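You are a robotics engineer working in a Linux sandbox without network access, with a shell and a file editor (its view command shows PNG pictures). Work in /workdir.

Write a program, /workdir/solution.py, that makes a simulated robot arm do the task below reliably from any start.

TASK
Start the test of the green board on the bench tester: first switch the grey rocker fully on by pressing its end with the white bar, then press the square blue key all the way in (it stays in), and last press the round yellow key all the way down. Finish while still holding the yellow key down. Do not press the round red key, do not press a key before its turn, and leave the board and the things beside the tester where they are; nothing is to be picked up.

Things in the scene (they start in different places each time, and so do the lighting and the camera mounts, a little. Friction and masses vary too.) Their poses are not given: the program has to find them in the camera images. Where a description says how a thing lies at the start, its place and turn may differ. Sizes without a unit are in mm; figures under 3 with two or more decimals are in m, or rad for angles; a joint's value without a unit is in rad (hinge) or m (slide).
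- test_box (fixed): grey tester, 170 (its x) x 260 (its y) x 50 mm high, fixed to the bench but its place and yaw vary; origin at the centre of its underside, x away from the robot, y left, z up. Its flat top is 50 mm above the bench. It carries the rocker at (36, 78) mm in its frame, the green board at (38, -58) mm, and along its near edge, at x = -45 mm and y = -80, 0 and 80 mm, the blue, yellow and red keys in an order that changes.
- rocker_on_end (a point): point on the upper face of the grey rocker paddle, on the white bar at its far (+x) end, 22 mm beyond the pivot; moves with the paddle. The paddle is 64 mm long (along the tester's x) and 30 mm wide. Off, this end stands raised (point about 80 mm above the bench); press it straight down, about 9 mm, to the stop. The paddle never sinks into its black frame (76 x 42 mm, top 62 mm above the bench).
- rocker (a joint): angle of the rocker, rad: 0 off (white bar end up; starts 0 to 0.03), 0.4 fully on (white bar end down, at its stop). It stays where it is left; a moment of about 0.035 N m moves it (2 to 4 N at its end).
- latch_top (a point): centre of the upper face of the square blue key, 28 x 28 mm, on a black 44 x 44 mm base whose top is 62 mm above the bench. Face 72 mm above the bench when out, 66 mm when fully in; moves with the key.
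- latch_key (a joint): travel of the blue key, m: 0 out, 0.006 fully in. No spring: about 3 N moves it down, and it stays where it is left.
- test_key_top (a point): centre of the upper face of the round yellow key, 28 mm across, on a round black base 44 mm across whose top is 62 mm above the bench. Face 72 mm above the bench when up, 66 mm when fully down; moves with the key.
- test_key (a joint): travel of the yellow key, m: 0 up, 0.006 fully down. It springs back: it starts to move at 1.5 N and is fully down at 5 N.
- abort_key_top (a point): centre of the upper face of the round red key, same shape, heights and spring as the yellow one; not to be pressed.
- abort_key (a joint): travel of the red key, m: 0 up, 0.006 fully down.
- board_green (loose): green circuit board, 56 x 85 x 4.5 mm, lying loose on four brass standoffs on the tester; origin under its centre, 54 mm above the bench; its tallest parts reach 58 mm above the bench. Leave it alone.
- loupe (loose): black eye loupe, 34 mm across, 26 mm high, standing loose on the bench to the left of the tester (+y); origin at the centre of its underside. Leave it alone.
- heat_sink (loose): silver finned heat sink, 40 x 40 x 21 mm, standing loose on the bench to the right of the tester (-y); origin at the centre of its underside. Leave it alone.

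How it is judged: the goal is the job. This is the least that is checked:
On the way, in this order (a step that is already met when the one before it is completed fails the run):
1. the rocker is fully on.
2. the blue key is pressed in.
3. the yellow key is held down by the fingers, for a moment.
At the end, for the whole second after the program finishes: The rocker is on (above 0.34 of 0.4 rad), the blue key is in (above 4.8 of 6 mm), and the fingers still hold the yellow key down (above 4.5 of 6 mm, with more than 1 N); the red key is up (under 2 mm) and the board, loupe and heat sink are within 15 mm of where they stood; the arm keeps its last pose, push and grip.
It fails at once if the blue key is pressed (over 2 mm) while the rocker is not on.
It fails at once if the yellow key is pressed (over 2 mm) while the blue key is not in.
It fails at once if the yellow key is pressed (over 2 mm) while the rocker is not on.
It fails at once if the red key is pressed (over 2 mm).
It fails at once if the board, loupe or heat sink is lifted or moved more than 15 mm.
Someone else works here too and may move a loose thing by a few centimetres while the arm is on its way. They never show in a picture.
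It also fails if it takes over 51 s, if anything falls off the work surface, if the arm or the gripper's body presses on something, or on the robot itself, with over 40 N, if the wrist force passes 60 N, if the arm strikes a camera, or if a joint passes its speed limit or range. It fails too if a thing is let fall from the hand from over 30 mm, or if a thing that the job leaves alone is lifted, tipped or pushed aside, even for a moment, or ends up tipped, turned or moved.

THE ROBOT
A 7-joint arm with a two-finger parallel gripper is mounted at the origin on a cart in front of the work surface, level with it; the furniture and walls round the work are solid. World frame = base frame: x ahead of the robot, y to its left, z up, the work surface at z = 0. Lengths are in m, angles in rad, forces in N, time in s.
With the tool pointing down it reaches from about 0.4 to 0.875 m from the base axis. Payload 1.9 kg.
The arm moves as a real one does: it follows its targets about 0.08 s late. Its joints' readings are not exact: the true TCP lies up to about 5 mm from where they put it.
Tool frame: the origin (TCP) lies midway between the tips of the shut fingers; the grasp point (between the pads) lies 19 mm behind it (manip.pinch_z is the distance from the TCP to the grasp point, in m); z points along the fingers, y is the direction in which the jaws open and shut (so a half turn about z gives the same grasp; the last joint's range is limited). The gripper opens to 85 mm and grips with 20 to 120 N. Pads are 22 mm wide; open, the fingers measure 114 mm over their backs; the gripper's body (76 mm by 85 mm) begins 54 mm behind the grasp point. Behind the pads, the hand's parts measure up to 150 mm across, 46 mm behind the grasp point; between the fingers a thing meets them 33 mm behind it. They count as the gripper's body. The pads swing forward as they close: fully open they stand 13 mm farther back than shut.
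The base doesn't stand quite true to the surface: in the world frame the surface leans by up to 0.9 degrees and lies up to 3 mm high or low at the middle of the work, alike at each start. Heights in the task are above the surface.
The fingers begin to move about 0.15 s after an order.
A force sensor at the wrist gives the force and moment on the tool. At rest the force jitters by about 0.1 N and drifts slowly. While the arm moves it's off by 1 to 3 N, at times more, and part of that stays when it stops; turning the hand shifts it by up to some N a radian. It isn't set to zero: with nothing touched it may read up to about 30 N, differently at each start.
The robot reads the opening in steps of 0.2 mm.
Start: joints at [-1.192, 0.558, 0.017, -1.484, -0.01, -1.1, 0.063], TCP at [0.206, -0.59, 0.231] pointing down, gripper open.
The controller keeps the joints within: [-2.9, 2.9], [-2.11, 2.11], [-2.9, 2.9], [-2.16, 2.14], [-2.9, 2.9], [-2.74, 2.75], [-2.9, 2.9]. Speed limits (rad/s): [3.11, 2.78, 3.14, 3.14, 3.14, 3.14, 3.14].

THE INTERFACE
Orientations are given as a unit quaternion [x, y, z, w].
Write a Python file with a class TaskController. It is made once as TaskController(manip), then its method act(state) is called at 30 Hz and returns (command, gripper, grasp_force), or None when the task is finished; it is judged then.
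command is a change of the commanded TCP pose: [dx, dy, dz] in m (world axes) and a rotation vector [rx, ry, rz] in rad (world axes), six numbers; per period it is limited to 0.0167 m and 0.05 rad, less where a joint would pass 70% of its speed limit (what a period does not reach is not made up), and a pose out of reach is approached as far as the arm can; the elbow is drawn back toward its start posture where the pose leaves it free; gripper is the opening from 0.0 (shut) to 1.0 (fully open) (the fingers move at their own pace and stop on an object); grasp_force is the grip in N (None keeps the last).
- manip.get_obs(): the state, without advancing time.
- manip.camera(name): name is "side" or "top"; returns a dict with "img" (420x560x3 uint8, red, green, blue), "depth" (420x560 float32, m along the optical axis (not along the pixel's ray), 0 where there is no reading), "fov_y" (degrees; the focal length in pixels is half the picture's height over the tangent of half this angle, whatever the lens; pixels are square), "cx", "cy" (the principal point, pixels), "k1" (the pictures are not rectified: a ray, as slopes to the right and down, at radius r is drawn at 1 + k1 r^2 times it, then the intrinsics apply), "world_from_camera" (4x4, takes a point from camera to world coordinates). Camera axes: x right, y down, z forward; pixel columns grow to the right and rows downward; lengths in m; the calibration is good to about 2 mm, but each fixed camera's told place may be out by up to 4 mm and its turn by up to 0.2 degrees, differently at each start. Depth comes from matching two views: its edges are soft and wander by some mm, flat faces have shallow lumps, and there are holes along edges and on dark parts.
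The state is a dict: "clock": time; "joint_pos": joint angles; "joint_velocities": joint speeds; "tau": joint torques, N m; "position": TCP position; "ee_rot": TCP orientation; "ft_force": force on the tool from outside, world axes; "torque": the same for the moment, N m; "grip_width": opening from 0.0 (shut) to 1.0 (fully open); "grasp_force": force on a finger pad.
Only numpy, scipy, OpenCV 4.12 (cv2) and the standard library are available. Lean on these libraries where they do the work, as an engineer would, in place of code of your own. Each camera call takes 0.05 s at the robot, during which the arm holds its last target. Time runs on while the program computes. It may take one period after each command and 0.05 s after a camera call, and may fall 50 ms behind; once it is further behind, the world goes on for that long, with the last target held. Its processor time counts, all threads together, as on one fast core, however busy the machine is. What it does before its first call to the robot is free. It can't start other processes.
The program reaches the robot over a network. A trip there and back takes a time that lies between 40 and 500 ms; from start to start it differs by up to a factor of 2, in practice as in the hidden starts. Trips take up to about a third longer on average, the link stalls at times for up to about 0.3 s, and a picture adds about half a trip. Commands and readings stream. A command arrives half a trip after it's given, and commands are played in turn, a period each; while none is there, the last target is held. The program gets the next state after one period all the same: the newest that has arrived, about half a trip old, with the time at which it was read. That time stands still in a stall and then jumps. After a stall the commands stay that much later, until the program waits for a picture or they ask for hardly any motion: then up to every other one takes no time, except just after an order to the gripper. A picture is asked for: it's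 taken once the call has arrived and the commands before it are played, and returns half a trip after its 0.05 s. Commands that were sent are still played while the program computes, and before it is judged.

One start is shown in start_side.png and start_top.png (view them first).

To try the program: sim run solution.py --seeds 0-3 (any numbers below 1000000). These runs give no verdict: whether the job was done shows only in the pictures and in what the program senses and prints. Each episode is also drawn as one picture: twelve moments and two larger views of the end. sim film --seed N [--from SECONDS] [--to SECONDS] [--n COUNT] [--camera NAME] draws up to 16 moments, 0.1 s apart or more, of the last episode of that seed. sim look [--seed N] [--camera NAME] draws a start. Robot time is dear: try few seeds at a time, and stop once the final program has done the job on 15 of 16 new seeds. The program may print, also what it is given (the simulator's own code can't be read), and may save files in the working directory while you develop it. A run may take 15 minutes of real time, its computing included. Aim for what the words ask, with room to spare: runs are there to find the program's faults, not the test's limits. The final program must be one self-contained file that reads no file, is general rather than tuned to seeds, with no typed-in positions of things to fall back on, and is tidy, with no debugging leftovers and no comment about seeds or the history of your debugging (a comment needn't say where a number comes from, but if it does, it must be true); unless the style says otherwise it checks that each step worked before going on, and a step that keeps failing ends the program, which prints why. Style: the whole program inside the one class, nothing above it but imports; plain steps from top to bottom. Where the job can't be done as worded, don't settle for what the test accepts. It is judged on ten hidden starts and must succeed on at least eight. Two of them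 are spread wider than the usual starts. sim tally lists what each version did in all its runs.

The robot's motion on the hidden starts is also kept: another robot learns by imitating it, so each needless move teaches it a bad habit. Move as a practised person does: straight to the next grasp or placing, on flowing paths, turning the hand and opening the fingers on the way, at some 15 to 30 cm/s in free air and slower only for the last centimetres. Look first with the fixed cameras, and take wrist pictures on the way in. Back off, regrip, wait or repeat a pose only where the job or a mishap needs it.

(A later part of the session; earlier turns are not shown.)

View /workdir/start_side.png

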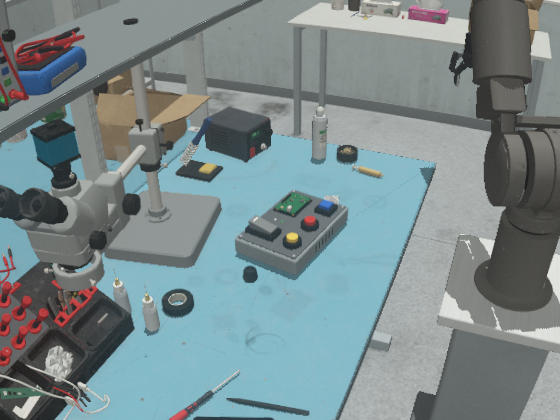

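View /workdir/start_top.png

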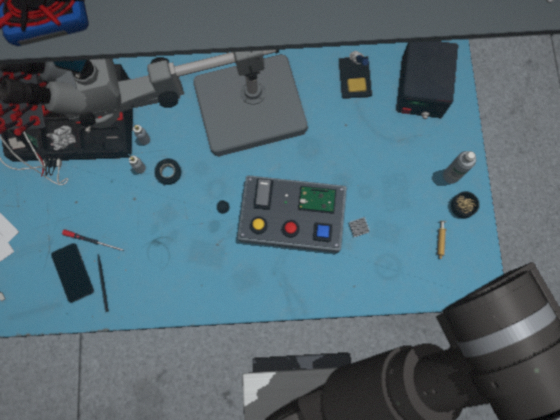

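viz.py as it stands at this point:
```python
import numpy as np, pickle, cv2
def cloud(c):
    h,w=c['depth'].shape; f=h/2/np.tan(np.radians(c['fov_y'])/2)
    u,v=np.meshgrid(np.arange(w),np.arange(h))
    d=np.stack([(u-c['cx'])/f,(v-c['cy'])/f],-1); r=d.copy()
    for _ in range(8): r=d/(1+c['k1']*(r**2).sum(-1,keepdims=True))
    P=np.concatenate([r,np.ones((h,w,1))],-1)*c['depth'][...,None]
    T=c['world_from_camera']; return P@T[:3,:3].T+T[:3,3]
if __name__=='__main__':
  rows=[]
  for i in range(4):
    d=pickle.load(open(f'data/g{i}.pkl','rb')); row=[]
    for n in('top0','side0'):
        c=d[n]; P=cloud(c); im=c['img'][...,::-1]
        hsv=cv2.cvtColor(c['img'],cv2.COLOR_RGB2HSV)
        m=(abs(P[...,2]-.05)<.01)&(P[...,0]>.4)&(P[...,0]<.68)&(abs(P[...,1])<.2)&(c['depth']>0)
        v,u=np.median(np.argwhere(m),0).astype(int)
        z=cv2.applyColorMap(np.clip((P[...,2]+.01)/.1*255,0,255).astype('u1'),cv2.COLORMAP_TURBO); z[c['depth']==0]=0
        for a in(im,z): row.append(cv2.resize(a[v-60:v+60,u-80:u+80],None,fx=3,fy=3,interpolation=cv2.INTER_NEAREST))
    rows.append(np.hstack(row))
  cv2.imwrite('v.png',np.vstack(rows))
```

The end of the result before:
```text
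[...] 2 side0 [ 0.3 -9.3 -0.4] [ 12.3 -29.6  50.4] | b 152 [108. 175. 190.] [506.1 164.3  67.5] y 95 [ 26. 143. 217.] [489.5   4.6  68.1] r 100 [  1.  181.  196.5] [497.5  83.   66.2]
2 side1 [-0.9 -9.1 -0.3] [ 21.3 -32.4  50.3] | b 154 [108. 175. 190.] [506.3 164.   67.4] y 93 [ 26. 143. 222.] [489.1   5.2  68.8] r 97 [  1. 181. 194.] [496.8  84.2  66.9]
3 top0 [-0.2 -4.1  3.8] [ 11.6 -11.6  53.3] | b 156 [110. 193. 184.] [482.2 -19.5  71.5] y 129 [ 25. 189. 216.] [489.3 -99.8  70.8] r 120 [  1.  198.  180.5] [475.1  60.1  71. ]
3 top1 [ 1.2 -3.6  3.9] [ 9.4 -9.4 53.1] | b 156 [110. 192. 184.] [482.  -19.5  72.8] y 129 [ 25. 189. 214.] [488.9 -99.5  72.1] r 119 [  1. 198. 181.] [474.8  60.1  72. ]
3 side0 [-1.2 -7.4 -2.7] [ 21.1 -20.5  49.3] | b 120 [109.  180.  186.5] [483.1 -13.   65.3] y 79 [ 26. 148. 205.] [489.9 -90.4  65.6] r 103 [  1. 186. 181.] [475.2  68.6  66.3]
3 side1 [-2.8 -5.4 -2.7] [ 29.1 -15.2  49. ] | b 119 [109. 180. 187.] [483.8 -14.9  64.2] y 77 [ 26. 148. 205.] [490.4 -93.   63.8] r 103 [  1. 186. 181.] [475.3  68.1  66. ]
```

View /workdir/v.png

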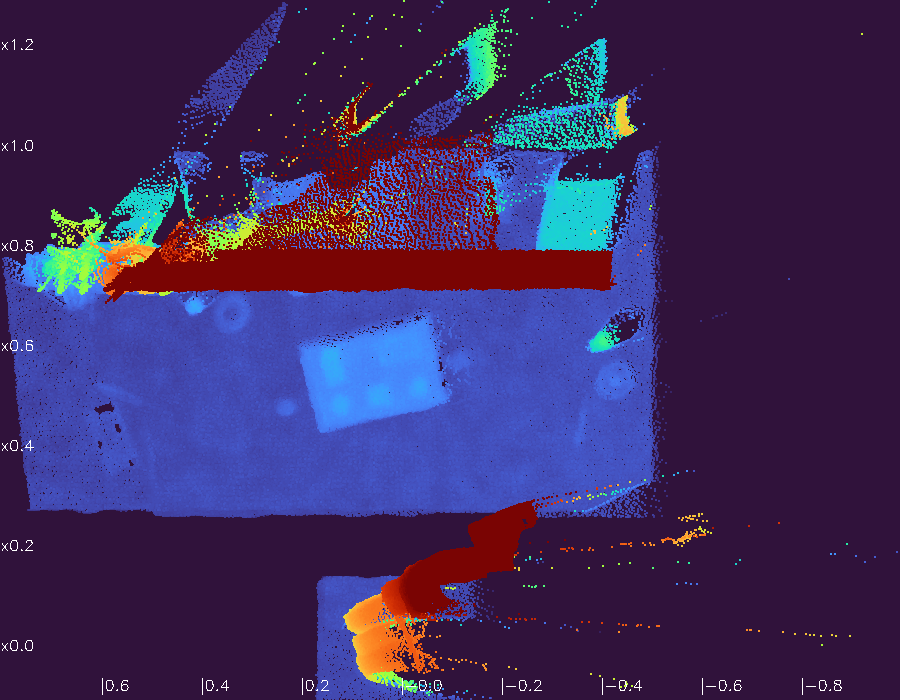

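```bash
cd /workdir; cat > t.py <<'E'
import numpy as np, pickle
from viz import cloud
for i in range(4):
  d=pickle.load(open(f'data/g{i}.pkl','rb'))
  for n in('top0','side0'):
    Q=cloud(d[n])[d[n]['depth']>0]
    m=(Q[:,0]>.5)&(Q[:,0]<.78)&(abs(Q[:,1])<.3)&(Q[:,2]>.3)
    print(n,np.percentile(Q[m][:,[0,2]],[1,5,50,95],axis=0).T.round(3).tolist())
  m=(Q[:,0]>.5)&(Q[:,0]<.95)&(abs(Q[:,1])<.3)&(Q[:,2]>.1)&(Q[:,2]<.5); print(np.percentile(Q[m][:,0],[1,5]))
  m=(np.hypot(Q[:,0]-.206,Q[:,1]+.59)<.15)&(Q[:,2]>.2)
  for z in np.arange(.2,.8,.05):
    k=m&(abs(Q[:,2]-z)<.025)
    if k.sum()>5 and i==0: print(round(z,2),np.percentile(Q[k][:,:2],[2,98],axis=0).T.round(3).tolist())
E
python3 t.py
cat > probe.py <<'E'
import numpy as np, cv2, pickle, os
from scipy.spatial.transform import Rotation as R
def cloud(c):
    h,w=c['depth'].shape; f=h/2/np.tan(np.radians(c['fov_y'])/2)
    u,v=np.meshgrid(np.arange(w),np.arange(h))
    d=np.stack([(u-c['cx'])/f,(v-c['cy'])/f],-1)
    P=np.concatenate([d,np.ones((h,w,1))],-1)*c['depth'][...,None]
    T=c['world_from_camera']; return P@T[:3,:3].T+T[:3,3]
class TaskController:
    def __init__(s,m): s.m=m; s.g=s.run(); s.log=[]; s.ph=''
    def act(s,st):
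        s.st=st; c=next(s.g,None)
        if c is not None: s.log.append((s.ph,st,s.p.copy()))
        return c
    def to(s,p,T,r=None):
        n=int(T*30); p0=s.p.copy(); dr=np.zeros(3) if r is None else (r*s.r.inv()).as_rotvec()
        if r is not None: s.r=r
        f=lambda t:t**3*(10-15*t+6*t*t)
        for i in range(n):
            a=f((i+1)/n)-f(i/n); s.p=s.p+(p-p0)*a
            yield np.r_[(p-p0)*a,dr*a],0.,60.
    def run(s):
        c=s.m.camera('top');P=cloud(c);H,S,V=cv2.cvtColor(c['img'],cv2.COLOR_RGB2HSV).astype(int).transpose(2,0,1)
        roi=(abs(P[...,2]-.07)<.025)&(P[...,0]>.35)&(P[...,0]<.75)&(abs(P[...,1])<.3);K=[]
        for m in((abs(H-110)<10),abs(H-27)<10,(H<8)|(H>172)):
            m=m&(S>110)&(V>80)&roi
            k,l,st,ce=cv2.connectedComponentsWithStats(m.astype('u1')); K.append(P[l==1+st[1:,4].argmax()].mean(0))
        K=np.array(K);o=K[np.argsort(K[:,1])];ey=o[2]-o[0];ey[2]=0;ey/=np.linalg.norm(ey);ex=np.cross(ey,[0,0,1])
        rk=K.mean(0)+.106*ex+.078*ey; rk[2]=.082
        s.p=s.st['position'].copy();s.r=R.from_quat(s.st['ee_rot'])
        r=R.from_matrix(np.c_[-ey,-ex,[0,0,-1]]); pics={}
        for nm,t,T in(('rk',rk,4),('b',np.r_[K[0,:2],.072],1.5),('y',np.r_[K[1,:2],.072],1.5)):
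            s.ph='mv'; yield from s.to(np.r_[t[:2],.11],T,r)
            yield from s.to(t+[0,0,.008],.6); s.ph='w'; yield from s.to(s.p,.6)
            pics[nm+'0']=s.m.camera('side')
            f0=s.st['ft_force'][2]; s.ph=nm
            while s.st['ft_force'][2]-f0<12 and s.p[2]>.052:
                s.p=s.p-[0,0,.004/30]; yield np.r_[0,0,-.004/30,0,0,0],0.,60.
            s.ph='h';yield from s.to(s.p,.8); pics[nm+'1']=s.m.camera('side');pics[nm+'t']=s.m.camera('top')
            if nm!='y': s.ph='up';yield from s.to(np.r_[t[:2],.11],.6)
        pickle.dump((s.log,pics),open('probe.pkl','wb'))
E
sim run probe.py --seeds 1 --film; ls pics
```

```text
top0 [[0.724, 0.726, 0.749, 0.777], [0.487, 0.517, 0.527, 0.531]]
side0 [[0.719, 0.721, 0.734, 0.775], [0.495, 0.503, 0.519, 0.523]]
[0.74048677 0.80197789]
0.3 [[0.212, 0.272], [-0.614, -0.549]]
0.35 [[0.211, 0.263], [-0.609, -0.486]]
0.4 [[0.213, 0.231], [-0.599, -0.442]]
top0 [[0.722, 0.725, 0.749, 0.777], [0.49, 0.518, 0.527, 0.532]]
side0 [[0.72, 0.721, 0.732, 0.774], [0.503, 0.512, 0.53, 0.535]]
[0.77057016 0.80022349]
top0 [[0.72, 0.722, 0.744, 0.771], [0.483, 0.514, 0.523, 0.527]]
side0 [[0.72, 0.722, 0.736, 0.775], [0.499, 0.509, 0.525, 0.529]]
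[0.76987524 0.78969575]
top0 [[0.724, 0.726, 0.749, 0.777], [0.488, 0.519, 0.53, 0.533]]
side0 [[0.724, 0.725, 0.737, 0.776], [0.496, 0.505, 0.521, 0.525]]
[0.75265758 0.81123685]
seed 1: ran (31.48 s)
  peaks (forces smoothed over 0.04 s; joint_speed as a share of its limit): {'wrist_N': 30.55, 'joint_speed': 0.33}
seed 1 drawn, picture: /workdir/pics/film_5_1.png
1 run
film_5_1.png
```

View /workdir/pics/film_5_1.png

```bash
cd /workdir; cat > t.py <<'E'
import numpy as np, pickle, cv2
np.set_printoptions(precision=1,suppress=True,linewidth=150)
log,pics=pickle.load(open('probe.pkl','rb'))
f0=log[0][1]['ft_force']
for i,(ph,st,p) in enumerate(log):
    if i%(8 if ph in('mv',) else 4)==0: print(ph,'%.2f'%st['clock'],'%.1f'%(p[2]*1e3),(st['position']-p)*1e3,'%.1f'%(st['position'][2]*1e3),st['ft_force']-f0,'%.2f'%st['grip_width'])
print(np.round(log[-1][1]['joint_pos'],2).tolist())
ims=[cv2.resize(c['img'][100:300,180:420,::-1] if k[-1]!='t' else c['img'][100:300,220:460,::-1],None,fx=2.5,fy=2.5,interpolation=cv2.INTER_CUBIC) for k,c in pics.items()]
cv2.imwrite('v.png',np.vstack([np.hstack(ims[i:i+3]) for i in(0,3,6)]))
E
python3 t.py
```

View /workdir/v.png

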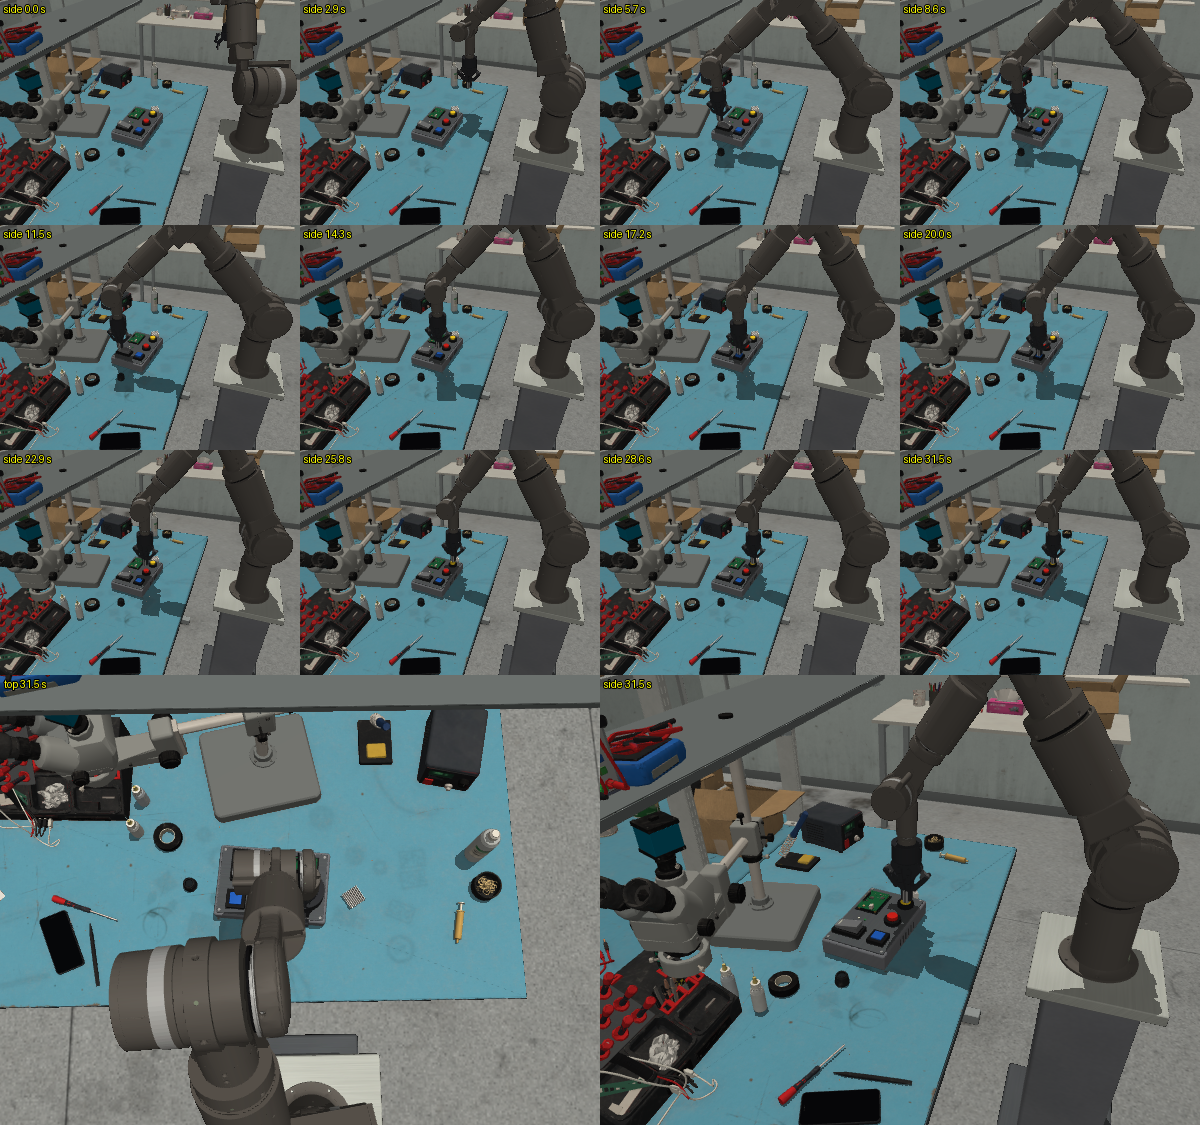

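```text
mv 0.00 230.4 [-0. -0.  0.] 230.4 [0. 0. 0.] 1.00
mv 0.57 229.9 [-1.5 -2.9  1.3] 231.3 [-0.   0.   0.2] 1.00
mv 0.84 227.7 [ -9.1 -17.1   3.9] 231.5 [-0.1  0.1  0.1] 0.82
mv 1.11 222.6 [-20.7 -39.8   7.7] 230.4 [-0.7  0.  -0.3] 0.35
mv 1.38 214.6 [-34.7 -64.7  11.4] 226.0 [0.6 0.6 0.9] 0.00
mv 1.64 203.6 [-48.1 -89.4  15.6] 219.2 [-1.7  1.8 -0.7] 0.00
mv 1.91 190.4 [ -59.3 -110.2   19.2] 209.6 [0.3 0.7 1.4] 0.00
mv 2.17 175.8 [ -66.8 -123.9   21.7] 197.5 [ 2.   1.9 -0.3] 0.00
mv 2.44 160.8 [ -69.6 -129.1   22.7] 183.6 [-1.9 -2.   0.5] 0.00
mv 2.71 146.5 [ -67.8 -126.9   25.8] 172.3 [-0.6 -3.2  1.1] 0.00
mv 2.98 133.8 [ -69.2 -115.2   20.6] 154.4 [-3.5 -0.6 -0.4] 0.00
mv 3.24 123.5 [-55.6 -96.4  17.5] 141.1 [-1.4  0.4 -1.9] 0.00
mv 3.51 116.2 [-42.  -72.   13.5] 129.7 [-3.5 -0.8  0.8] 0.00
mv 3.77 111.9 [-27.8 -45.3   9.1] 121.0 [-1.3  0.2  0. ] 0.00
mv 4.04 110.2 [-12.4 -20.2   5.1] 115.3 [-1.9  0.4  0.2] 0.00
mv 4.31 110.0 [-2.7 -4.6  1.4] 111.4 [-1.2 -0.9 -0. ] 0.00
mv 4.58 100.0 [-0.  -0.6 11.1] 111.1 [-1.8 -1.   0.3] 0.00
mv 4.84 90.0 [ 0.2  0.1 18.2] 108.3 [-2.  -0.6  0.5] 0.00
w 4.97 90.0 [ 3.4  1.4 11.3] 101.3 [-2.3 -1.3  0.9] 0.00
w 5.11 90.0 [2.3 1.3 3.5] 93.5 [-1.9 -0.7 -0.1] 0.00
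w 5.24 90.0 [0.7 0.9 0.8] 90.8 [-1.9 -0.4  0.3] 0.00
w 5.38 90.0 [0.1 0.9 0.3] 90.3 [-2.  -0.8  0. ] 0.00
rk 5.51 89.9 [-0.3  1.   0.2] 90.1 [-1.9 -0.8  0.4] 0.00
rk 6.08 89.3 [-0.4 -0.4  0.4] 89.7 [-2.  -0.9  0.4] 0.00
rk 6.21 88.8 [-0.2 -0.4  1.4] 90.2 [-2.2 -0.6  0.4] 0.00
rk 6.34 88.3 [-0.  -0.5  2.4] 90.7 [-2.3 -0.6  0.2] 0.00
rk 6.47 87.7 [ 0.5 -0.4  3. ] 90.7 [-2.  -0.8  0.2] 0.00
rk 6.61 87.2 [ 0.7 -0.1  3.4] 90.6 [-2.2 -0.7 -0. ] 0.00
rk 6.74 86.7 [ 0.1 -0.2  3.3] 90.0 [-2.1 -1.   0.4] 0.00
rk 6.88 86.1 [ 0.4 -0.2  3.9] 90.0 [-1.9 -0.7  0.3] 0.00
rk 7.01 85.6 [ 0.8 -0.2  4.4] 90.0 [-2.1 -0.8  0.2] 0.00
rk 7.14 85.1 [ 0.9 -0.3  4.4] 89.5 [-2.  -0.5  0.5] 0.00
rk 7.28 84.5 [ 0.8 -0.2  3.4] 87.9 [-1.8 -1.3  0.1] 0.00
rk 7.41 84.0 [-0.5  0.   2.3] 86.3 [-2.2 -1.1  0.4] 0.00
rk 7.54 83.5 [-0.1 -0.4  2.3] 85.8 [-2.2 -1.   0.5] 0.00
rk 7.67 82.9 [ 0.1 -0.4  2.4] 85.4 [-2.  -1.1  0.3] 0.00
rk 7.81 82.4 [ 0.3 -0.5  2.5] 84.9 [-2.1 -0.7  0.6] 0.00
rk 7.94 81.9 [ 0.5 -0.5  2.6] 84.5 [-1.9 -0.9  0.6] 0.00
rk 8.07 81.3 [ 0.4 -0.6  2.6] 83.9 [-2.4 -0.6  0.7] 0.00
rk 8.21 80.8 [-0.2 -0.7  2.3] 83.1 [-1.6 -1.4  1.4] 0.00
rk 8.34 80.3 [-0.2 -0.3  2.4] 82.6 [-1.9 -2.4  1.8] 0.00
rk 8.47 79.7 [ 0.  -0.3  2.4] 82.1 [-2.1 -2.4  1.5] 0.00
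rk 8.61 79.2 [ 0.2 -0.3  2.5] 81.7 [-2.4 -2.   1.5] -0.00
rk 8.74 78.7 [ 0.3 -0.3  2.6] 81.2 [-2.7 -2.2  1.5] -0.00
rk 8.88 78.1 [ 0.3 -0.5  2.4] 80.5 [-0.8 -0.2  2. ] 0.00
rk 9.01 77.6 [ 0.3 -0.4  2.5] 80.1 [-0.6 -0.9  1.9] 0.00
rk 9.14 77.1 [0.1 0.1 2.5] 79.5 [-0.8 -1.7  2.1] 0.00
rk 9.28 76.5 [0.2 0.1 2.5] 79.0 [-1.8 -2.3  1.8] 0.00
rk 9.41 76.0 [-0.1  0.   2.3] 78.3 [-0.5 -0.4  1.9] 0.00
rk 9.54 75.5 [-0.1  0.1  2.4] 77.8 [-0.6 -0.7  3.2] -0.00
rk 9.68 74.9 [ 0.1 -0.2  2.5] 77.4 [-1.6  1.9  3. ] -0.00
rk 9.81 74.4 [ 0.2 -0.2  2.5] 76.9 [-2.   1.7  3.3] 0.00
rk 9.94 73.9 [ 0.3 -0.2  2.6] 76.4 [-2.6  1.6  2.8] 0.00
rk 10.07 73.3 [ 0.2 -0.3  2.4] 75.7 [0.5 2.1 3.3] -0.00
rk 10.21 72.8 [ 0.2 -0.3  2.5] 75.3 [0.6 1.8 3.5] -0.00
rk 10.34 72.3 [ 0.3 -0.2  2.7] 75.0 [-0.2  2.2  9.5] -0.00
h 10.47 72.0 [ 0.4 -0.2  2.9] 74.9 [-1.6  2.1 13.6] -0.00
h 10.61 72.0 [ 0.4 -0.2  2.7] 74.7 [-3.7  1.8 19.3] 0.00
h 10.74 72.0 [ 0.4 -0.2  2.7] 74.7 [-4.6  2.  24.2] 0.00
h 10.88 72.0 [ 0.4 -0.2  2.6] 74.6 [-4.7  2.  24.8] 0.00
h 11.01 72.0 [ 0.4 -0.2  2.6] 74.6 [-4.7  1.9 24.8] 0.00
h 11.14 72.0 [ 0.5 -0.2  2.7] 74.7 [-4.6  2.  24.9] 0.00
up 12.14 72.4 [ 0.4 -0.2  2.2] 74.6 [-4.8  2.  24.8] 0.00
up 12.28 80.0 [ 0.4 -0.2 -5.3] 74.6 [-4.7  1.9 24.8] 0.00
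up 12.41 94.9 [  0.4  -0.2 -20.3] 74.7 [-4.7  1.9 24.9] 0.00
up 12.54 107.1 [  0.4  -0.2 -32.5] 74.6 [-4.7  2.  24.8] 0.00
up 12.68 110.0 [ -2.7  -1.4 -32.4] 77.6 [-2.1 -0.3  1.2] -0.00
mv 12.81 110.0 [ -5.9  -3.3 -18.3] 91.7 [-2.6 -0.9 -0.1] 0.00
mv 13.07 110.0 [12.  -2.1  1.1] 111.1 [-2.  -0.7  0.2] 0.00
mv 13.34 110.0 [39.8 -5.7  1.8] 111.8 [-0.4 -1.4 -0. ] 0.00
mv 13.61 110.0 [47.9 -6.7  1.5] 111.5 [-1.6 -1.9  0. ] 0.00
mv 13.88 110.0 [37.  -4.8  1.9] 111.9 [-1.1 -1.3  0.5] 0.00
mv 14.14 110.0 [13.4 -1.8  1.7] 111.7 [-1.9 -0.7  0.5] 0.00
mv 14.41 101.0 [ 0.7 -0.3 10. ] 111.1 [-2.2 -0.6  0.3] 0.00
mv 14.68 81.1 [ 1.4  0.1 29.7] 110.8 [-1.5 -0.7  0.7] 0.00
w 14.81 80.0 [ 1.6  0.1 22.8] 102.8 [-1.8 -0.9  0.3] 0.00
w 14.94 80.0 [ 0.2 -0.5  8.2] 88.2 [-2.5 -1.7 -0.7] 0.00
w 15.07 80.0 [-0.8 -0.8  0.1] 80.1 [-1.8 -1.  -0. ] 0.00
w 15.21 80.0 [-0.6 -0.6 -0.3] 79.7 [-2.1 -1.1  0.3] 0.00
w 15.34 80.0 [-0.7 -0.5 -0.3] 79.7 [-1.9 -1.   0.2] 0.00
b 15.92 79.6 [-0.9 -0.7  0.3] 79.9 [-1.9 -0.8  0.3] 0.00
b 16.05 79.1 [-0.9 -0.7  0.8] 79.9 [-1.9 -0.9  0.2] 0.00
b 16.18 78.5 [-0.8 -0.6  1.7] 80.2 [-2.2 -0.7  0.3] 0.00
b 16.32 78.0 [-0.7 -0.6  2.3] 80.3 [-1.9 -0.8  0.3] 0.00
b 16.45 77.5 [-0.4 -0.7  2.9] 80.3 [-2.  -0.7  0.2] 0.00
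b 16.58 76.9 [-0.  -0.8  3.5] 80.4 [-2.2 -0.9  0.1] 0.00
b 16.72 76.4 [ 0.1 -0.1  4. ] 80.4 [-2.1 -0.7  0.2] 0.00
b 16.85 75.9 [0.2 0.2 4.2] 80.0 [-1.9 -0.9  0.1] 0.00
b 16.98 75.3 [-0.  -0.2  3.2] 78.5 [-2.3 -0.9  0.7] 0.00
b 17.12 74.8 [-0.1 -0.7  2.6] 77.4 [-2.  -0.9  0.2] 0.00
b 17.25 74.3 [-0.2 -0.5  2.4] 76.7 [-2.  -0.8  0.1] 0.00
b 17.38 73.7 [-0.1 -0.2  2.4] 76.1 [-2.  -0.8 -0.1] 0.00
b 17.52 73.2 [-0.1 -0.   2.4] 75.6 [-1.8 -0.5  0.2] 0.00
b 17.65 72.7 [ 0.1 -0.7  2.5] 75.1 [-2.1 -1.   0.2] 0.00
b 17.78 72.1 [ 0.2 -0.5  2.5] 74.6 [-1.9 -0.7  0.2] 0.00
b 17.92 71.6 [ 0.2 -0.3  2.5] 74.1 [-2.1 -1.1  3.2] 0.00
b 18.05 71.1 [ 0.3 -0.3  2.6] 73.7 [-2.7 -2.1  3.2] 0.00
b 18.18 70.5 [ 0.3 -0.3  2.6] 73.1 [-3.4 -1.7  3.3] 0.00
b 18.32 70.0 [ 0.3 -0.3  2.6] 72.6 [-4.1 -1.7  3.1] 0.00
b 18.45 69.5 [ 0.5 -0.2  2.6] 72.1 [-4.6 -1.6  3.3] 0.00
b 18.58 68.9 [ 0.7 -0.2  2.7] 71.6 [-4.6 -1.6  3.2] 0.00
b 18.72 68.4 [ 0.8 -0.1  2.7] 71.1 [-3.5 -3.3  3.2] -0.00
b 18.85 67.9 [ 0.8 -0.1  2.7] 70.6 [-4.2 -2.   3.3] 0.00
b 18.98 67.3 [ 1.  -0.   2.7] 70.1 [-4.5 -2.1  3.1] 0.00
b 19.12 66.8 [1.1 0.  2.8] 69.6 [-4.4 -2.4  3. ] 0.00
b 19.25 66.3 [1.2 0.1 2.8] 69.1 [-4.  -2.5  3.4] 0.00
b 19.38 65.7 [1.3 0.2 2.9] 68.6 [-4.4 -1.5  3.1] 0.00
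b 19.52 65.2 [1.2 0.1 2.8] 68.0 [-1.5 -0.8  9.2] 0.00
h 19.65 64.9 [1.2 0.1 3. ] 67.9 [-3.2 -0.4 14.7] 0.00
h 19.78 64.9 [1.3 0.1 2.8] 67.7 [-4.7 -0.1 22.1] 0.00
h 19.92 64.9 [1.3 0.1 2.7] 67.6 [-6.3  0.5 28.9] 0.00
h 20.05 64.9 [1.3 0.1 2.7] 67.6 [-5.9  0.1 29.9] 0.00
h 20.18 64.9 [1.3 0.1 2.7] 67.6 [-5.8  0.2 29.9] 0.00
h 20.32 64.9 [1.3 0.1 2.7] 67.6 [-5.8  0.6 29.8] 0.00
up 21.32 65.5 [1.3 0.1 2.1] 67.6 [-5.8  1.3 29.8] 0.00
up 21.45 74.4 [ 1.3  0.1 -6.8] 67.6 [-5.7  1.4 29.7] 0.00
up 21.58 92.1 [  1.3   0.1 -24.6] 67.6 [-5.7  1.4 29.7] 0.00
up 21.72 106.6 [  1.3   0.1 -38.9] 67.6 [-4.3  0.  26.9] 0.00
up 21.85 110.0 [ -3.7  -1.3 -37.3] 72.7 [-1.6 -1.8  0.2] 0.00
mv 22.12 110.0 [-0.7  7.4 -0.9] 109.1 [-1.3 -0.1  0.6] 0.00
mv 22.38 110.0 [ 3.4 39.   1.9] 111.9 [-2.1 -1.   0.2] 0.00
mv 22.65 110.0 [ 8.3 69.   0.7] 110.7 [-2.6 -1.8  1.5] 0.00
mv 22.92 110.0 [ 8.1 65.7  1.6] 111.6 [-0.8 -0.8  0.4] 0.00
mv 23.18 110.0 [ 5.3 35.6  1.8] 111.8 [-0.4 -1.   0.4] 0.00
mv 23.45 108.9 [1.4 4.9 2.5] 111.4 [-2.4 -0.8  0.5] 0.00
mv 23.72 89.0 [ 0.2 -0.7 22. ] 111.0 [-2.1 -0.8  0.1] 0.00
w 23.98 80.0 [ 1.8 -0.5 22.8] 102.8 [-0.9  0.4  1.3] 0.00
w 24.12 80.0 [ 0.1 -1.6  8.5] 88.5 [-2.4 -0.8 -0.1] 0.00
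w 24.25 80.0 [-1.1 -2.5  0.5] 80.5 [-1.7 -1.1  0.4] 0.00
w 24.38 80.0 [-0.8 -2.4  0.1] 80.1 [-2.  -0.8  0.4] 0.00
w 24.52 80.0 [-0.8 -2.3  0.1] 80.1 [-1.9 -0.7  0.2] 0.00
y 25.08 79.6 [-0.9 -1.1  0.3] 79.9 [-1.8 -0.8  0.4] 0.00
y 25.22 79.1 [-0.6 -1.   1.2] 80.3 [-1.8 -0.8  0.4] 0.00
y 25.35 78.5 [-0.5 -1.   2.1] 80.6 [-1.9 -0.9  0.4] 0.00
y 25.48 78.0 [-0.5 -1.   2.6] 80.6 [-1.9 -0.9  0.3] 0.00
y 25.62 77.5 [-0.1 -0.2  3.1] 80.6 [-1.8 -0.6  0.2] 0.00
y 25.75 76.9 [0.3 0.5 3.6] 80.6 [-1.9 -0.8  0.1] 0.00
y 25.88 76.4 [0.6 0.9 4. ] 80.4 [-1.7 -0.7  0.2] 0.00
y 26.02 75.9 [0.4 1.  3.2] 79.1 [-1.9 -0.9  0.6] 0.00
y 26.15 75.3 [0.2 1.1 2.5] 77.8 [-1.9 -1.1  0. ] 0.00
y 26.28 74.8 [0.1 0.2 2.4] 77.2 [-1.8 -1.   0.2] 0.00
y 26.42 74.3 [ 0.1 -0.2  2.4] 76.7 [-2.1 -1.   0.2] 0.00
y 26.55 73.7 [ 0.3 -0.2  2.5] 76.2 [-2.1 -1.   0.2] 0.00
y 26.68 73.2 [ 0.4 -0.2  2.5] 75.7 [-2.  -0.9  0.4] 0.00
y 26.82 72.7 [ 0.4 -0.3  2.6] 75.2 [-2.3 -0.9  1.7] 0.00
y 26.95 72.1 [ 0.5 -0.3  2.6] 74.8 [-2.9 -0.5  2.2] 0.00
y 27.08 71.6 [ 0.5 -0.3  2.6] 74.2 [-3.7 -0.8  2.3] -0.00
y 27.22 71.1 [ 0.6 -0.3  2.6] 73.7 [-3.9 -0.8  2.7] -0.00
y 27.35 70.5 [ 0.8 -0.3  2.7] 73.2 [-4.3 -1.   3. ] -0.00
y 27.48 70.0 [ 0.9 -0.3  2.7] 72.7 [-4.6 -0.9  3.1] -0.00
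y 27.62 69.5 [ 1.1 -0.3  2.8] 72.3 [-4.8 -0.9  3.7] 0.00
y 27.75 68.9 [ 1.  -0.3  2.7] 71.6 [-3.2 -0.5  3.8] -0.00
y 27.88 68.4 [ 1.  -0.3  2.6] 71.0 [-1.4 -1.3  4.2] -0.00
y 28.02 67.9 [ 0.9 -0.3  2.6] 70.5 [-0.3 -1.7  4.6] -0.00
y 28.15 67.3 [ 0.9 -0.3  2.6] 69.9 [ 0.8 -2.   4.8] 0.00
y 28.28 66.8 [ 0.8 -0.3  2.6] 69.4 [ 1.8 -2.2  5.1] 0.00
h 28.42 66.5 [ 0.9 -0.4  2.5] 69.1 [ 0.9  1.6 15.1] 0.00
h 28.55 66.5 [ 0.9 -0.4  2.4] 69.0 [-0.8  2.4 22.4] 0.00
h 28.68 66.5 [ 0.9 -0.4  2.3] 68.8 [-2.1  1.9 29.8] 0.00
h 28.82 66.5 [ 0.9 -0.3  2.3] 68.8 [-2.2  1.8 30.4] 0.00
h 28.95 66.5 [ 0.9 -0.4  2.3] 68.8 [-2.1  1.9 29.8] 0.00
h 29.08 66.5 [ 0.9 -0.3  2.3] 68.8 [-1.9  1.8 29.2] 0.00
[0.16, 0.6, -0.09, -1.98, 0.09, -0.56, 1.67]
```

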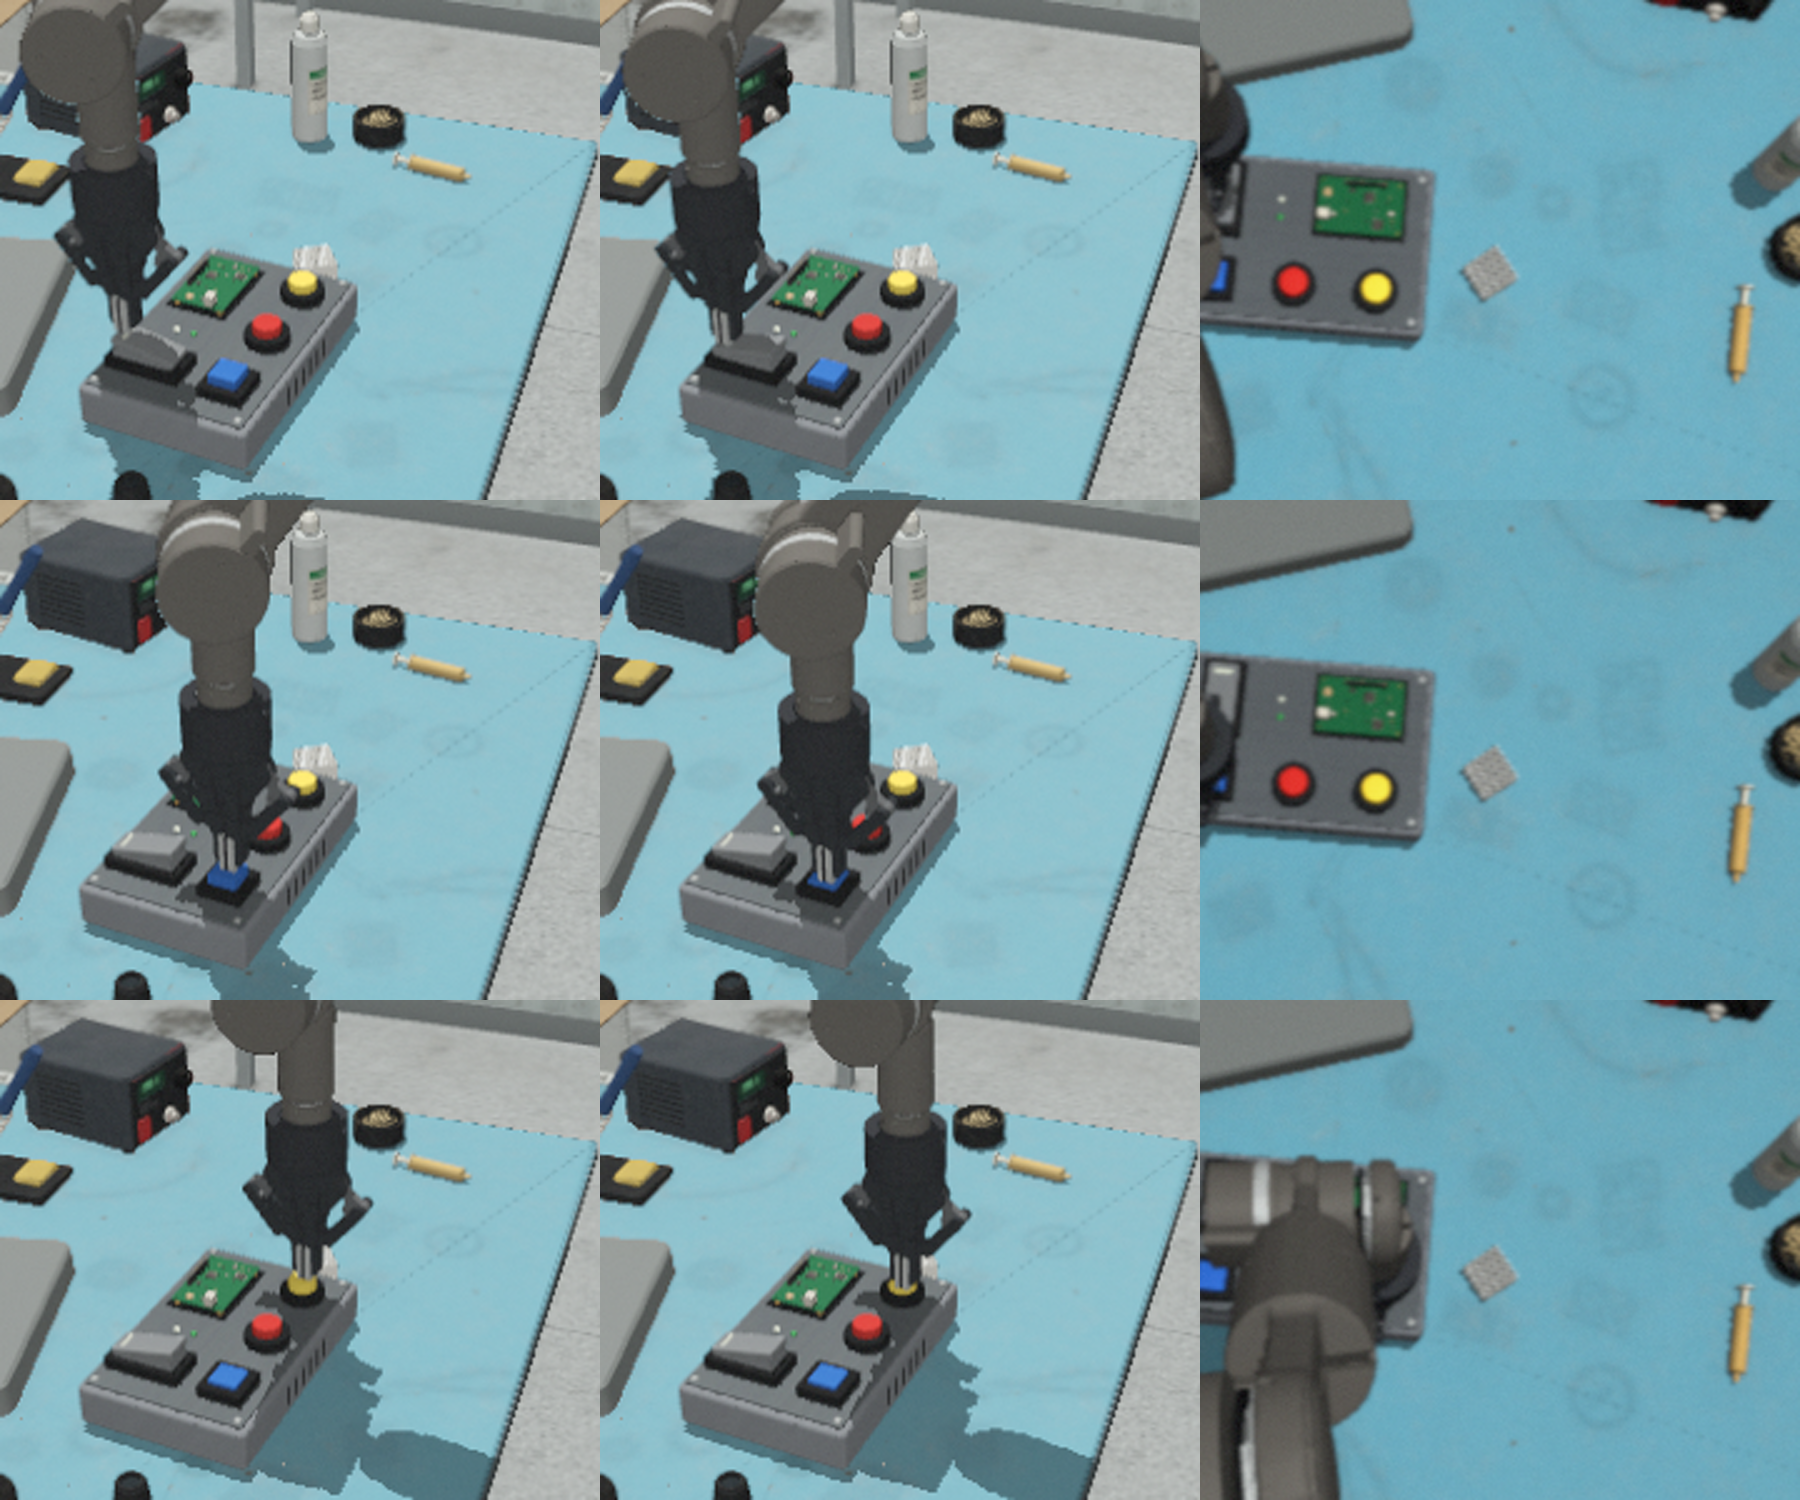

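```bash
cd /workdir; cat > solution.py <<'E'
import itertools

import cv2
import numpy as np
from scipy.interpolate import BPoly
from scipy.optimize import least_squares
from scipy.spatial.transform import Rotation


class TaskController:
    """Presses the rocker, the blue key and the yellow key with the shut fingertips."""

    # The tester, in m. Heights are above the bench; places are in the tester's frame.
    KEY_HUES = {"blue": 112, "yellow": 26, "red": 0}  # on OpenCV's scale of 180
    KEY_ROW_X = -0.045
    KEY_PITCH = 0.080
    KEY_MIDDLE = 0.067  # half way up the coloured part of a key
    KEY_STOP = 0.066
    KEY_STROKE = 0.006
    ROCKER_PIVOT = np.array([0.036, 0.078])
    ROCKER_LEVER = 0.023  # from the pivot to the middle of the fingertips
    ROCKER_STOP = 0.0725  # the paddle under the fingertips' inner edge, when on
    ROCKER_STROKE = 0.009

    # The motion.
    PERIOD = 1 / 30
    UP = np.array([0.0, 0.0, 1.0])
    CRUISE = 0.29  # m/s
    ACCELERATION = 0.6  # m/s^2
    BRAKING = 4.5  # m/s of speed per m still to go
    HOP = 0.045  # m, rise of the path's control points between two presses
    OVERRUN = 0.0012  # m, commanded past a stop before the news of it arrives
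    STOP_FORCE = 8.0  # N, more than any of the controls needs to move
    GRIP = 60.0  # N
    TRIES = 3

    class Failure(Exception):
        """A step kept failing."""

    def __init__(self, manip):
        self.manip = manip
        self.steps = self.job()

    def act(self, state):
        self.state = state
        try:
            return next(self.steps), 0.0, self.GRIP
        except StopIteration:
            print("Done: rocker on, blue key in, yellow key held down.")
        except self.Failure as why:
            print("Stopped:", why)
        return None

    # ---------------------------------------------------------------- the job

    def job(self):
        self.target = np.array(self.state["position"])
        self.attitude = Rotation.from_quat(self.state["ee_rot"])
        self.height_offset = None  # felt height minus seen height, known after the first press

        self.find_tester()
        yield from self.switch_rocker_on()
        yield from self.press_key("blue")
        yield from self.press_key("yellow")
        yield from self.check_hold()

    def find_tester(self):
        """Average what the two fixed cameras make of the keys and the bench."""
        for _ in range(self.TRIES):
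            top = self.manip.camera("top")
            asked = self.manip.get_obs()["clock"]
            side = self.manip.camera("side")
            picture_time = self.manip.get_obs()["clock"] - asked
            views = [view for view in map(self.locate, (top, side)) if view is not None]
            if views:
                break
        else:
            raise self.Failure("neither camera shows the row of three keys")

        keys, self.bench = (np.mean(part, axis=0) for part in zip(*views))
        self.keys = dict(zip(self.KEY_HUES, keys))
        right, _, left = keys[np.argsort(keys[:, 1])]
        y_axis = (left - right) / np.linalg.norm(left - right)
        self.x_axis = np.array([y_axis[1], -y_axis[0]])
        self.axes = np.array([self.x_axis, y_axis])
        origin = keys.mean(axis=0) - self.KEY_ROW_X * self.x_axis
        self.pivot = origin + self.ROCKER_PIVOT @ self.axes

        # Fingers down, their tips lying along the white bar.
        self.press_attitude = Rotation.from_matrix(
            np.column_stack([np.append(-y_axis, 0), np.append(-self.x_axis, 0), -self.UP]))

        # A picture takes 0.05 s and one and a half trips; the arm itself adds about 0.1 s.
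        self.delay = np.clip((picture_time - 0.05) / 1.5, 0.1, 0.5) + 0.1
        self.creep = self.OVERRUN / self.delay

    def switch_rocker_on(self):
        lever = self.ROCKER_LEVER
        for _ in range(self.TRIES):
            stop = self.above_bench(self.pivot + lever * self.x_axis, self.ROCKER_STOP)
            miss, yielded = yield from self.press(stop, self.ROCKER_STROKE, doubt=0.006)
            if miss is not None and (yielded or self.rocker_looks_on()):
                self.height_offset = miss
                return
            # No stop: the fingers passed the paddle's end. An early one: too near the pivot.
            lever += -0.006 if miss is None else 0.006
            yield from self.lift()
        raise self.Failure("the rocker does not go over to on")

    def press_key(self, colour):
        stop = self.above_bench(self.keys[colour], self.KEY_STOP + self.height_offset)
        for _ in range(self.TRIES):
            miss, yielded = yield from self.press(stop, self.KEY_STROKE, doubt=0.002)
            if miss is not None and (yielded or abs(miss) < 0.0025):
                self.height_offset += miss
                return
            yield from self.lift()
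        raise self.Failure(f"the {colour} key does not go down to its stop")

    def check_hold(self):
        """Let the last commands take effect and see that the push on the key stays."""
        for _ in range(self.TRIES):
            for _ in range(round(self.delay / self.PERIOD)):
                yield self.command(self.target)
            if self.push() > self.STOP_FORCE:
                return
            yield from self.creep_to_stop(self.target[2] - 0.002)
        raise self.Failure("the yellow key does not stay held down")

    # --------------------------------------------------------------- pressing

    def press(self, stop, stroke, doubt):
        """Swing over and press down to a stop expected at `stop`, within about `doubt`.

        Returns how far above `stop` it was met (None if it was not), and whether
        the control was felt to give way over its stroke.
        """
        self.felt = []
        yield from self.swing_to(stop + doubt * self.UP)
        heights, forces = np.array(self.felt[-10:]).T
        self.force_zero = np.median(forces)
        if not (yield from self.creep_to_stop(stop[2] - doubt - 0.006)):
            return None, False

        heights, forces = np.array(self.felt).T
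        coming_down = np.arange(len(heights)) >= heights.argmax()
        strokes_left = (heights - heights[-1]) / stroke
        free = forces[coming_down & (strokes_left > 1.3) & (strokes_left < 3.0)]
        loaded = forces[coming_down & (strokes_left > 0.4) & (strokes_left < 0.8)]
        yielded = free.size > 0 and loaded.size > 0 and np.median(loaded) - np.median(free) > 0.7
        return heights[-1] - stop[2], yielded

    def creep_to_stop(self, lowest):
        """Sink slowly until something hard is felt; tell whether it was."""
        clock = None
        while self.push() < self.STOP_FORCE:
            if self.state["position"][2] < lowest or self.target[2] < lowest - 0.005:
                return False
            fresh = self.state["clock"] != clock  # never press on blind while the link stalls
            clock = self.state["clock"]
            yield self.command(self.target - fresh * self.creep * self.PERIOD * self.UP)
            self.feel()
        return True

    def push(self):
        return self.state["ft_force"][2] - self.force_zero

    def feel(self):
        self.felt.append((self.state["position"][2], self.state["ft_force"][2]))

    # ----------------------------------------------------------------- moving

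    def swing_to(self, goal):
        """One curve that comes straight down on the goal."""
        start, rise = self.target, self.HOP * self.UP
        if start[2] > goal[2] + 2 * self.HOP:  # from on high: stay above the clutter at first
            level = np.append(goal[:2] - start[:2], 0)
            via = [start + 0.3 * level, start + 0.6 * level, goal + 2 * rise, goal + rise]
        else:
            via = [start + 0.6 * rise, start + rise, goal + rise, goal + 0.6 * rise]
        yield from self.follow([start, *via, goal])

    def lift(self):
        """After a failed press: rise clear, settle, and go on from where the arm really is."""
        yield from self.follow([self.target, self.target + 0.02 * self.UP])
        for _ in range(round(1.5 * self.delay / self.PERIOD)):
            yield self.command(self.target)
        self.target = np.array(self.state["position"])

    def follow(self, control_points):
        """Run along a Bezier curve, turning the hand on the way, and end at creeping speed."""
        points = BPoly(np.array(control_points)[:, None], [0, 1])(np.linspace(0, 1, 400))
        along = np.append(0, np.cumsum(np.linalg.norm(np.diff(points, axis=0), axis=1)))
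        first = self.attitude
        turn = (self.press_attitude * first.inv()).as_rotvec()
        gone = 0.0
        while gone < along[-1]:
            limits = [self.CRUISE,
                      0.015 + np.sqrt(2 * self.ACCELERATION * gone),
                      self.creep + self.BRAKING * (along[-1] - gone)]
            gone += self.PERIOD / np.linalg.norm(np.reciprocal(limits), 4)  # a smooth minimum
            share = min(gone / (0.85 * along[-1]), 1.0)
            yield self.command(np.array([np.interp(gone, along, axis) for axis in points.T]),
                               Rotation.from_rotvec(turn * share**2 * (3 - 2 * share)) * first)
            self.feel()

    def command(self, target, attitude=None):
        """The change that takes the commanded pose to the given one."""
        attitude = self.attitude if attitude is None else attitude
        change = np.append(target - self.target, (attitude * self.attitude.inv()).as_rotvec())
        self.target, self.attitude = target, attitude
        return change

    # ----------------------------------------------------------------- seeing

    def locate(self, picture):
        """The keys' places (blue, yellow, red) and the bench plane in one picture, or None."""
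        candidates = [self.key_candidates(picture, hue) for hue in self.KEY_HUES.values()]
        row = min(itertools.product(*candidates), key=self.row_error, default=None)
        if row is None or self.row_error(row) > 0.025:
            return None
        row = np.array(row)
        bench = self.fit_bench(picture, row.mean(axis=0))

        # Depth is poor on small things: slide each key along its ray to its known height.
        eye = picture["world_from_camera"][:3, 3]
        normal = np.append(-bench[:2], 1)
        reach = (bench[2] + self.KEY_MIDDLE - eye @ normal) / ((row - eye) @ normal)
        return (eye + reach[:, None] * (row - eye))[:, :2], bench

    def key_candidates(self, picture, hue):
        """Centres of the patches of this hue that have about a key's size and height."""
        hues, saturation, value = cv2.split(cv2.cvtColor(picture["img"], cv2.COLOR_RGB2HSV))
        near_hue = np.abs((hues.astype(np.int16) - hue + 90) % 180 - 90) <= 9
        mask = near_hue & (saturation > 100) & (value > 55)
        _, labels, stats, centres = cv2.connectedComponentsWithStats(mask.astype(np.uint8))
        found = []
        for label in np.flatnonzero((stats[:, 4] > 30) & (stats[:, 4] < 600)):
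            depths = picture["depth"][labels == label]
            if depths.any():
                centre = self.to_world(picture, centres[[label]], np.median(depths[depths > 0]))[0]
                if abs(centre[2] - self.KEY_MIDDLE) < 0.025:
                    found.append(centre)
        return found

    def row_error(self, row):
        """How far three points are from being a straight row at the keys' pitch."""
        gaps = sorted(np.linalg.norm((a - b)[:2]) for a, b in itertools.combinations(row, 2))
        return np.abs(np.array(gaps) - self.KEY_PITCH * np.array([1, 1, 2])).max()

    def fit_bench(self, picture, centre):
        """The bench round `centre`, as (a, b, c) of z = a x + b y + c."""
        points = self.cloud(picture, stride=5)
        near = np.linalg.norm(points[:, :2] - centre[:2], axis=1) < 0.3
        points = points[near & (np.abs(points[:, 2]) < 0.02)]
        design = np.column_stack([points[:, :2], np.ones(len(points))])
        return least_squares(lambda plane: design @ plane - points[:, 2], np.zeros(3),
                             jac=lambda _: design.copy(), loss="soft_l1", f_scale=0.002).x

    def rocker_looks_on(self):
        """Whether the side camera sees the paddle's plain end standing raised."""
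        points = self.cloud(self.manip.camera("side"), stride=1)
        x, y = ((points[:, :2] - self.pivot) @ self.axes.T).T
        heights = points[:, 2] - points[:, :2] @ self.bench[:2] - self.bench[2]
        end = heights[(np.abs(x + 0.02) < 0.01) & (np.abs(y) < 0.015) & (heights < 0.095)]
        return end.size > 10 and np.percentile(end, 75) > 0.075

    def above_bench(self, place, height):
        return np.append(place, self.bench @ np.append(place, 1) + height)

    def cloud(self, picture, stride):
        depth = picture["depth"][::stride, ::stride]
        rows, columns = np.nonzero(depth)
        return self.to_world(picture, stride * np.column_stack([columns, rows]), depth[rows, columns])

    @staticmethod
    def to_world(picture, pixels, depths):
        focal = picture["img"].shape[0] / 2 / np.tan(np.radians(picture["fov_y"]) / 2)
        intrinsics = np.array([[focal, 0, picture["cx"]], [0, focal, picture["cy"]], [0, 0, 1]])
        slopes = cv2.undistortPoints(pixels[:, None].astype(float), intrinsics,
                                     np.array([picture["k1"], 0, 0, 0]))[:, 0]
        points = np.column_stack([slopes, np.ones(len(slopes))]) * np.reshape(depths, (-1, 1))
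        pose = picture["world_from_camera"]
        return points @ pose[:3, :3].T + pose[:3, 3]
E
cat > t.py <<'E'
import numpy as np, pickle, time, cv2
from solution import TaskController as T
np.set_printoptions(precision=1,suppress=True,linewidth=150)
t=T(None)
for i in range(4):
  d=pickle.load(open(f'data/g{i}.pkl','rb'))
  for n in('top0','top1','side0','side1'):
    t0=time.time();k,b=t.locate(d[n]); print(i,n,k.ravel()*1e3,b[:2]*1e3,'%.1f'%(b@np.r_[k.mean(0),1]*1e3),'%.1f'%(1e3*t.row_error(k)),[len(t.key_candidates(d[n],h)) for h in t.KEY_HUES.values()],'%.3f'%(time.time()-t0))
E
python3 t.py
cat > mkdev.sh <<'E'
sed 's/^class TaskController:/class Base:/' solution.py > dev.py
cat >> dev.py <<'F'

import pickle, os
class Cam:
    def __init__(s,m): s.m=m; s.pics=[]
    def get_obs(s): return s.m.get_obs()
    def camera(s,n):
        c=s.m.camera(n); s.pics.append((n,c)); return c
class TaskController(Base):
    def __init__(s,m):
        super().__init__(Cam(m)); s.log=[]; s.res=[]
    def press(s,stop,stroke,doubt):
        r=yield from super().press(stop,stroke,doubt)
        s.res.append((stop,r,np.array(s.felt),s.force_zero,len(s.log)))
        print('press',np.round(stop,4),'miss',r[0] and round(r[0]*1e3,1),r[1],'xyerr',np.round((s.state['position']-stop)[:2]*1e3,1),'t %.1f'%s.state['clock'])
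        return r
    def act(s,st):
        r=super().act(st); s.log.append((st,s.target.copy()))
        if r is None:
            print('delay %.2f hold %.1f'%(s.delay,s.push()))
            s.manip.camera('side')
            name='%d_%d'%(s.pivot[0]*1e3,s.pivot[1]*1e3); print(name)
            pickle.dump(dict(log=s.log,res=s.res,pics=s.manip.pics,pivot=s.pivot,axes=s.axes,bench=s.bench,keys=s.keys),open('data/r_%s.pkl'%name,'wb'))
        return r
F
E
bash mkdev.sh
```

```text
0 top0 [509.9  40.1 491.8 117.8 527.4 -38.1] [-1.1 -6.8] 0.7 0.2 [1, 1, 2] 0.021
0 top1 [509.5  40.  491.7 118.  527.4 -38. ] [-1.4 -7.4] 0.8 0.1 [1, 1, 3] 0.017
0 side0 [504.1  45.5 485.6 122.9 521.1 -30.4] [ -5.5 -10.3] -4.1 2.7 [1, 1, 2] 0.017
0 side1 [503.9  46.1 485.4 123.1 520.8 -29.5] [ -4.9 -12.1] -3.7 3.3 [1, 1, 2] 0.017
1 top0 [ 571.2 -208.8  566.  -128.5  560.4  -48.6] [ -2.6 -12.2] 2.8 0.6 [1, 1, 2] 0.019
1 top1 [ 571.1 -208.8  566.2 -128.4  560.6  -48.5] [ -2.5 -12. ] 2.3 0.7 [1, 1, 2] 0.018
1 side0 [ 568.7 -203.4  563.5 -124.3  558.5  -44.5] [ -6.7 -10.2] 6.7 0.8 [1, 1, 3] 0.017
1 side1 [ 568.2 -203.1  563.5 -124.2  558.5  -44.5] [ -5.4 -11. ] 6.8 1.1 [1, 1, 2] 0.018
2 top0 [505.5 169.6 489.   10.3 497.4  89.9] [-0.1 -3.3] -3.2 0.2 [1, 1, 2] 0.013
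2 top1 [505.4 169.7 488.8  10.1 497.3  89.9] [-1.3 -6. ] -3.1 0.5 [1, 1, 2] 0.013
2 side0 [506.4 162.6 489.7   4.4 497.9  83.6] [ 1.5 -9.9] 0.1 1.0 [1, 1, 2] 0.013
2 side1 [506.4 162.8 489.7   4.5 498.   83.8] [ 2.  -8.8] 0.2 0.9 [1, 1, 2] 0.012
3 top0 [ 482.3  -20.2  489.3 -100.1  475.1   59.4] [ 1.6 -5.1] 3.8 0.2 [1, 1, 2] 0.017
3 top1 [ 482.3  -20.2  489.2 -100.1  475.    59.5] [ 0.6 -3.9] 4.0 0.2 [1, 1, 3] 0.016
3 side0 [483.5 -13.7 489.9 -91.2 476.   65.3] [ 0.4 -6.5] -2.6 2.8 [1, 1, 3] 0.017
3 side1 [483.6 -14.  490.  -91.5 475.9  65.6] [-1.2 -4.4] -2.6 2.3 [1, 1, 3] 0.017
```

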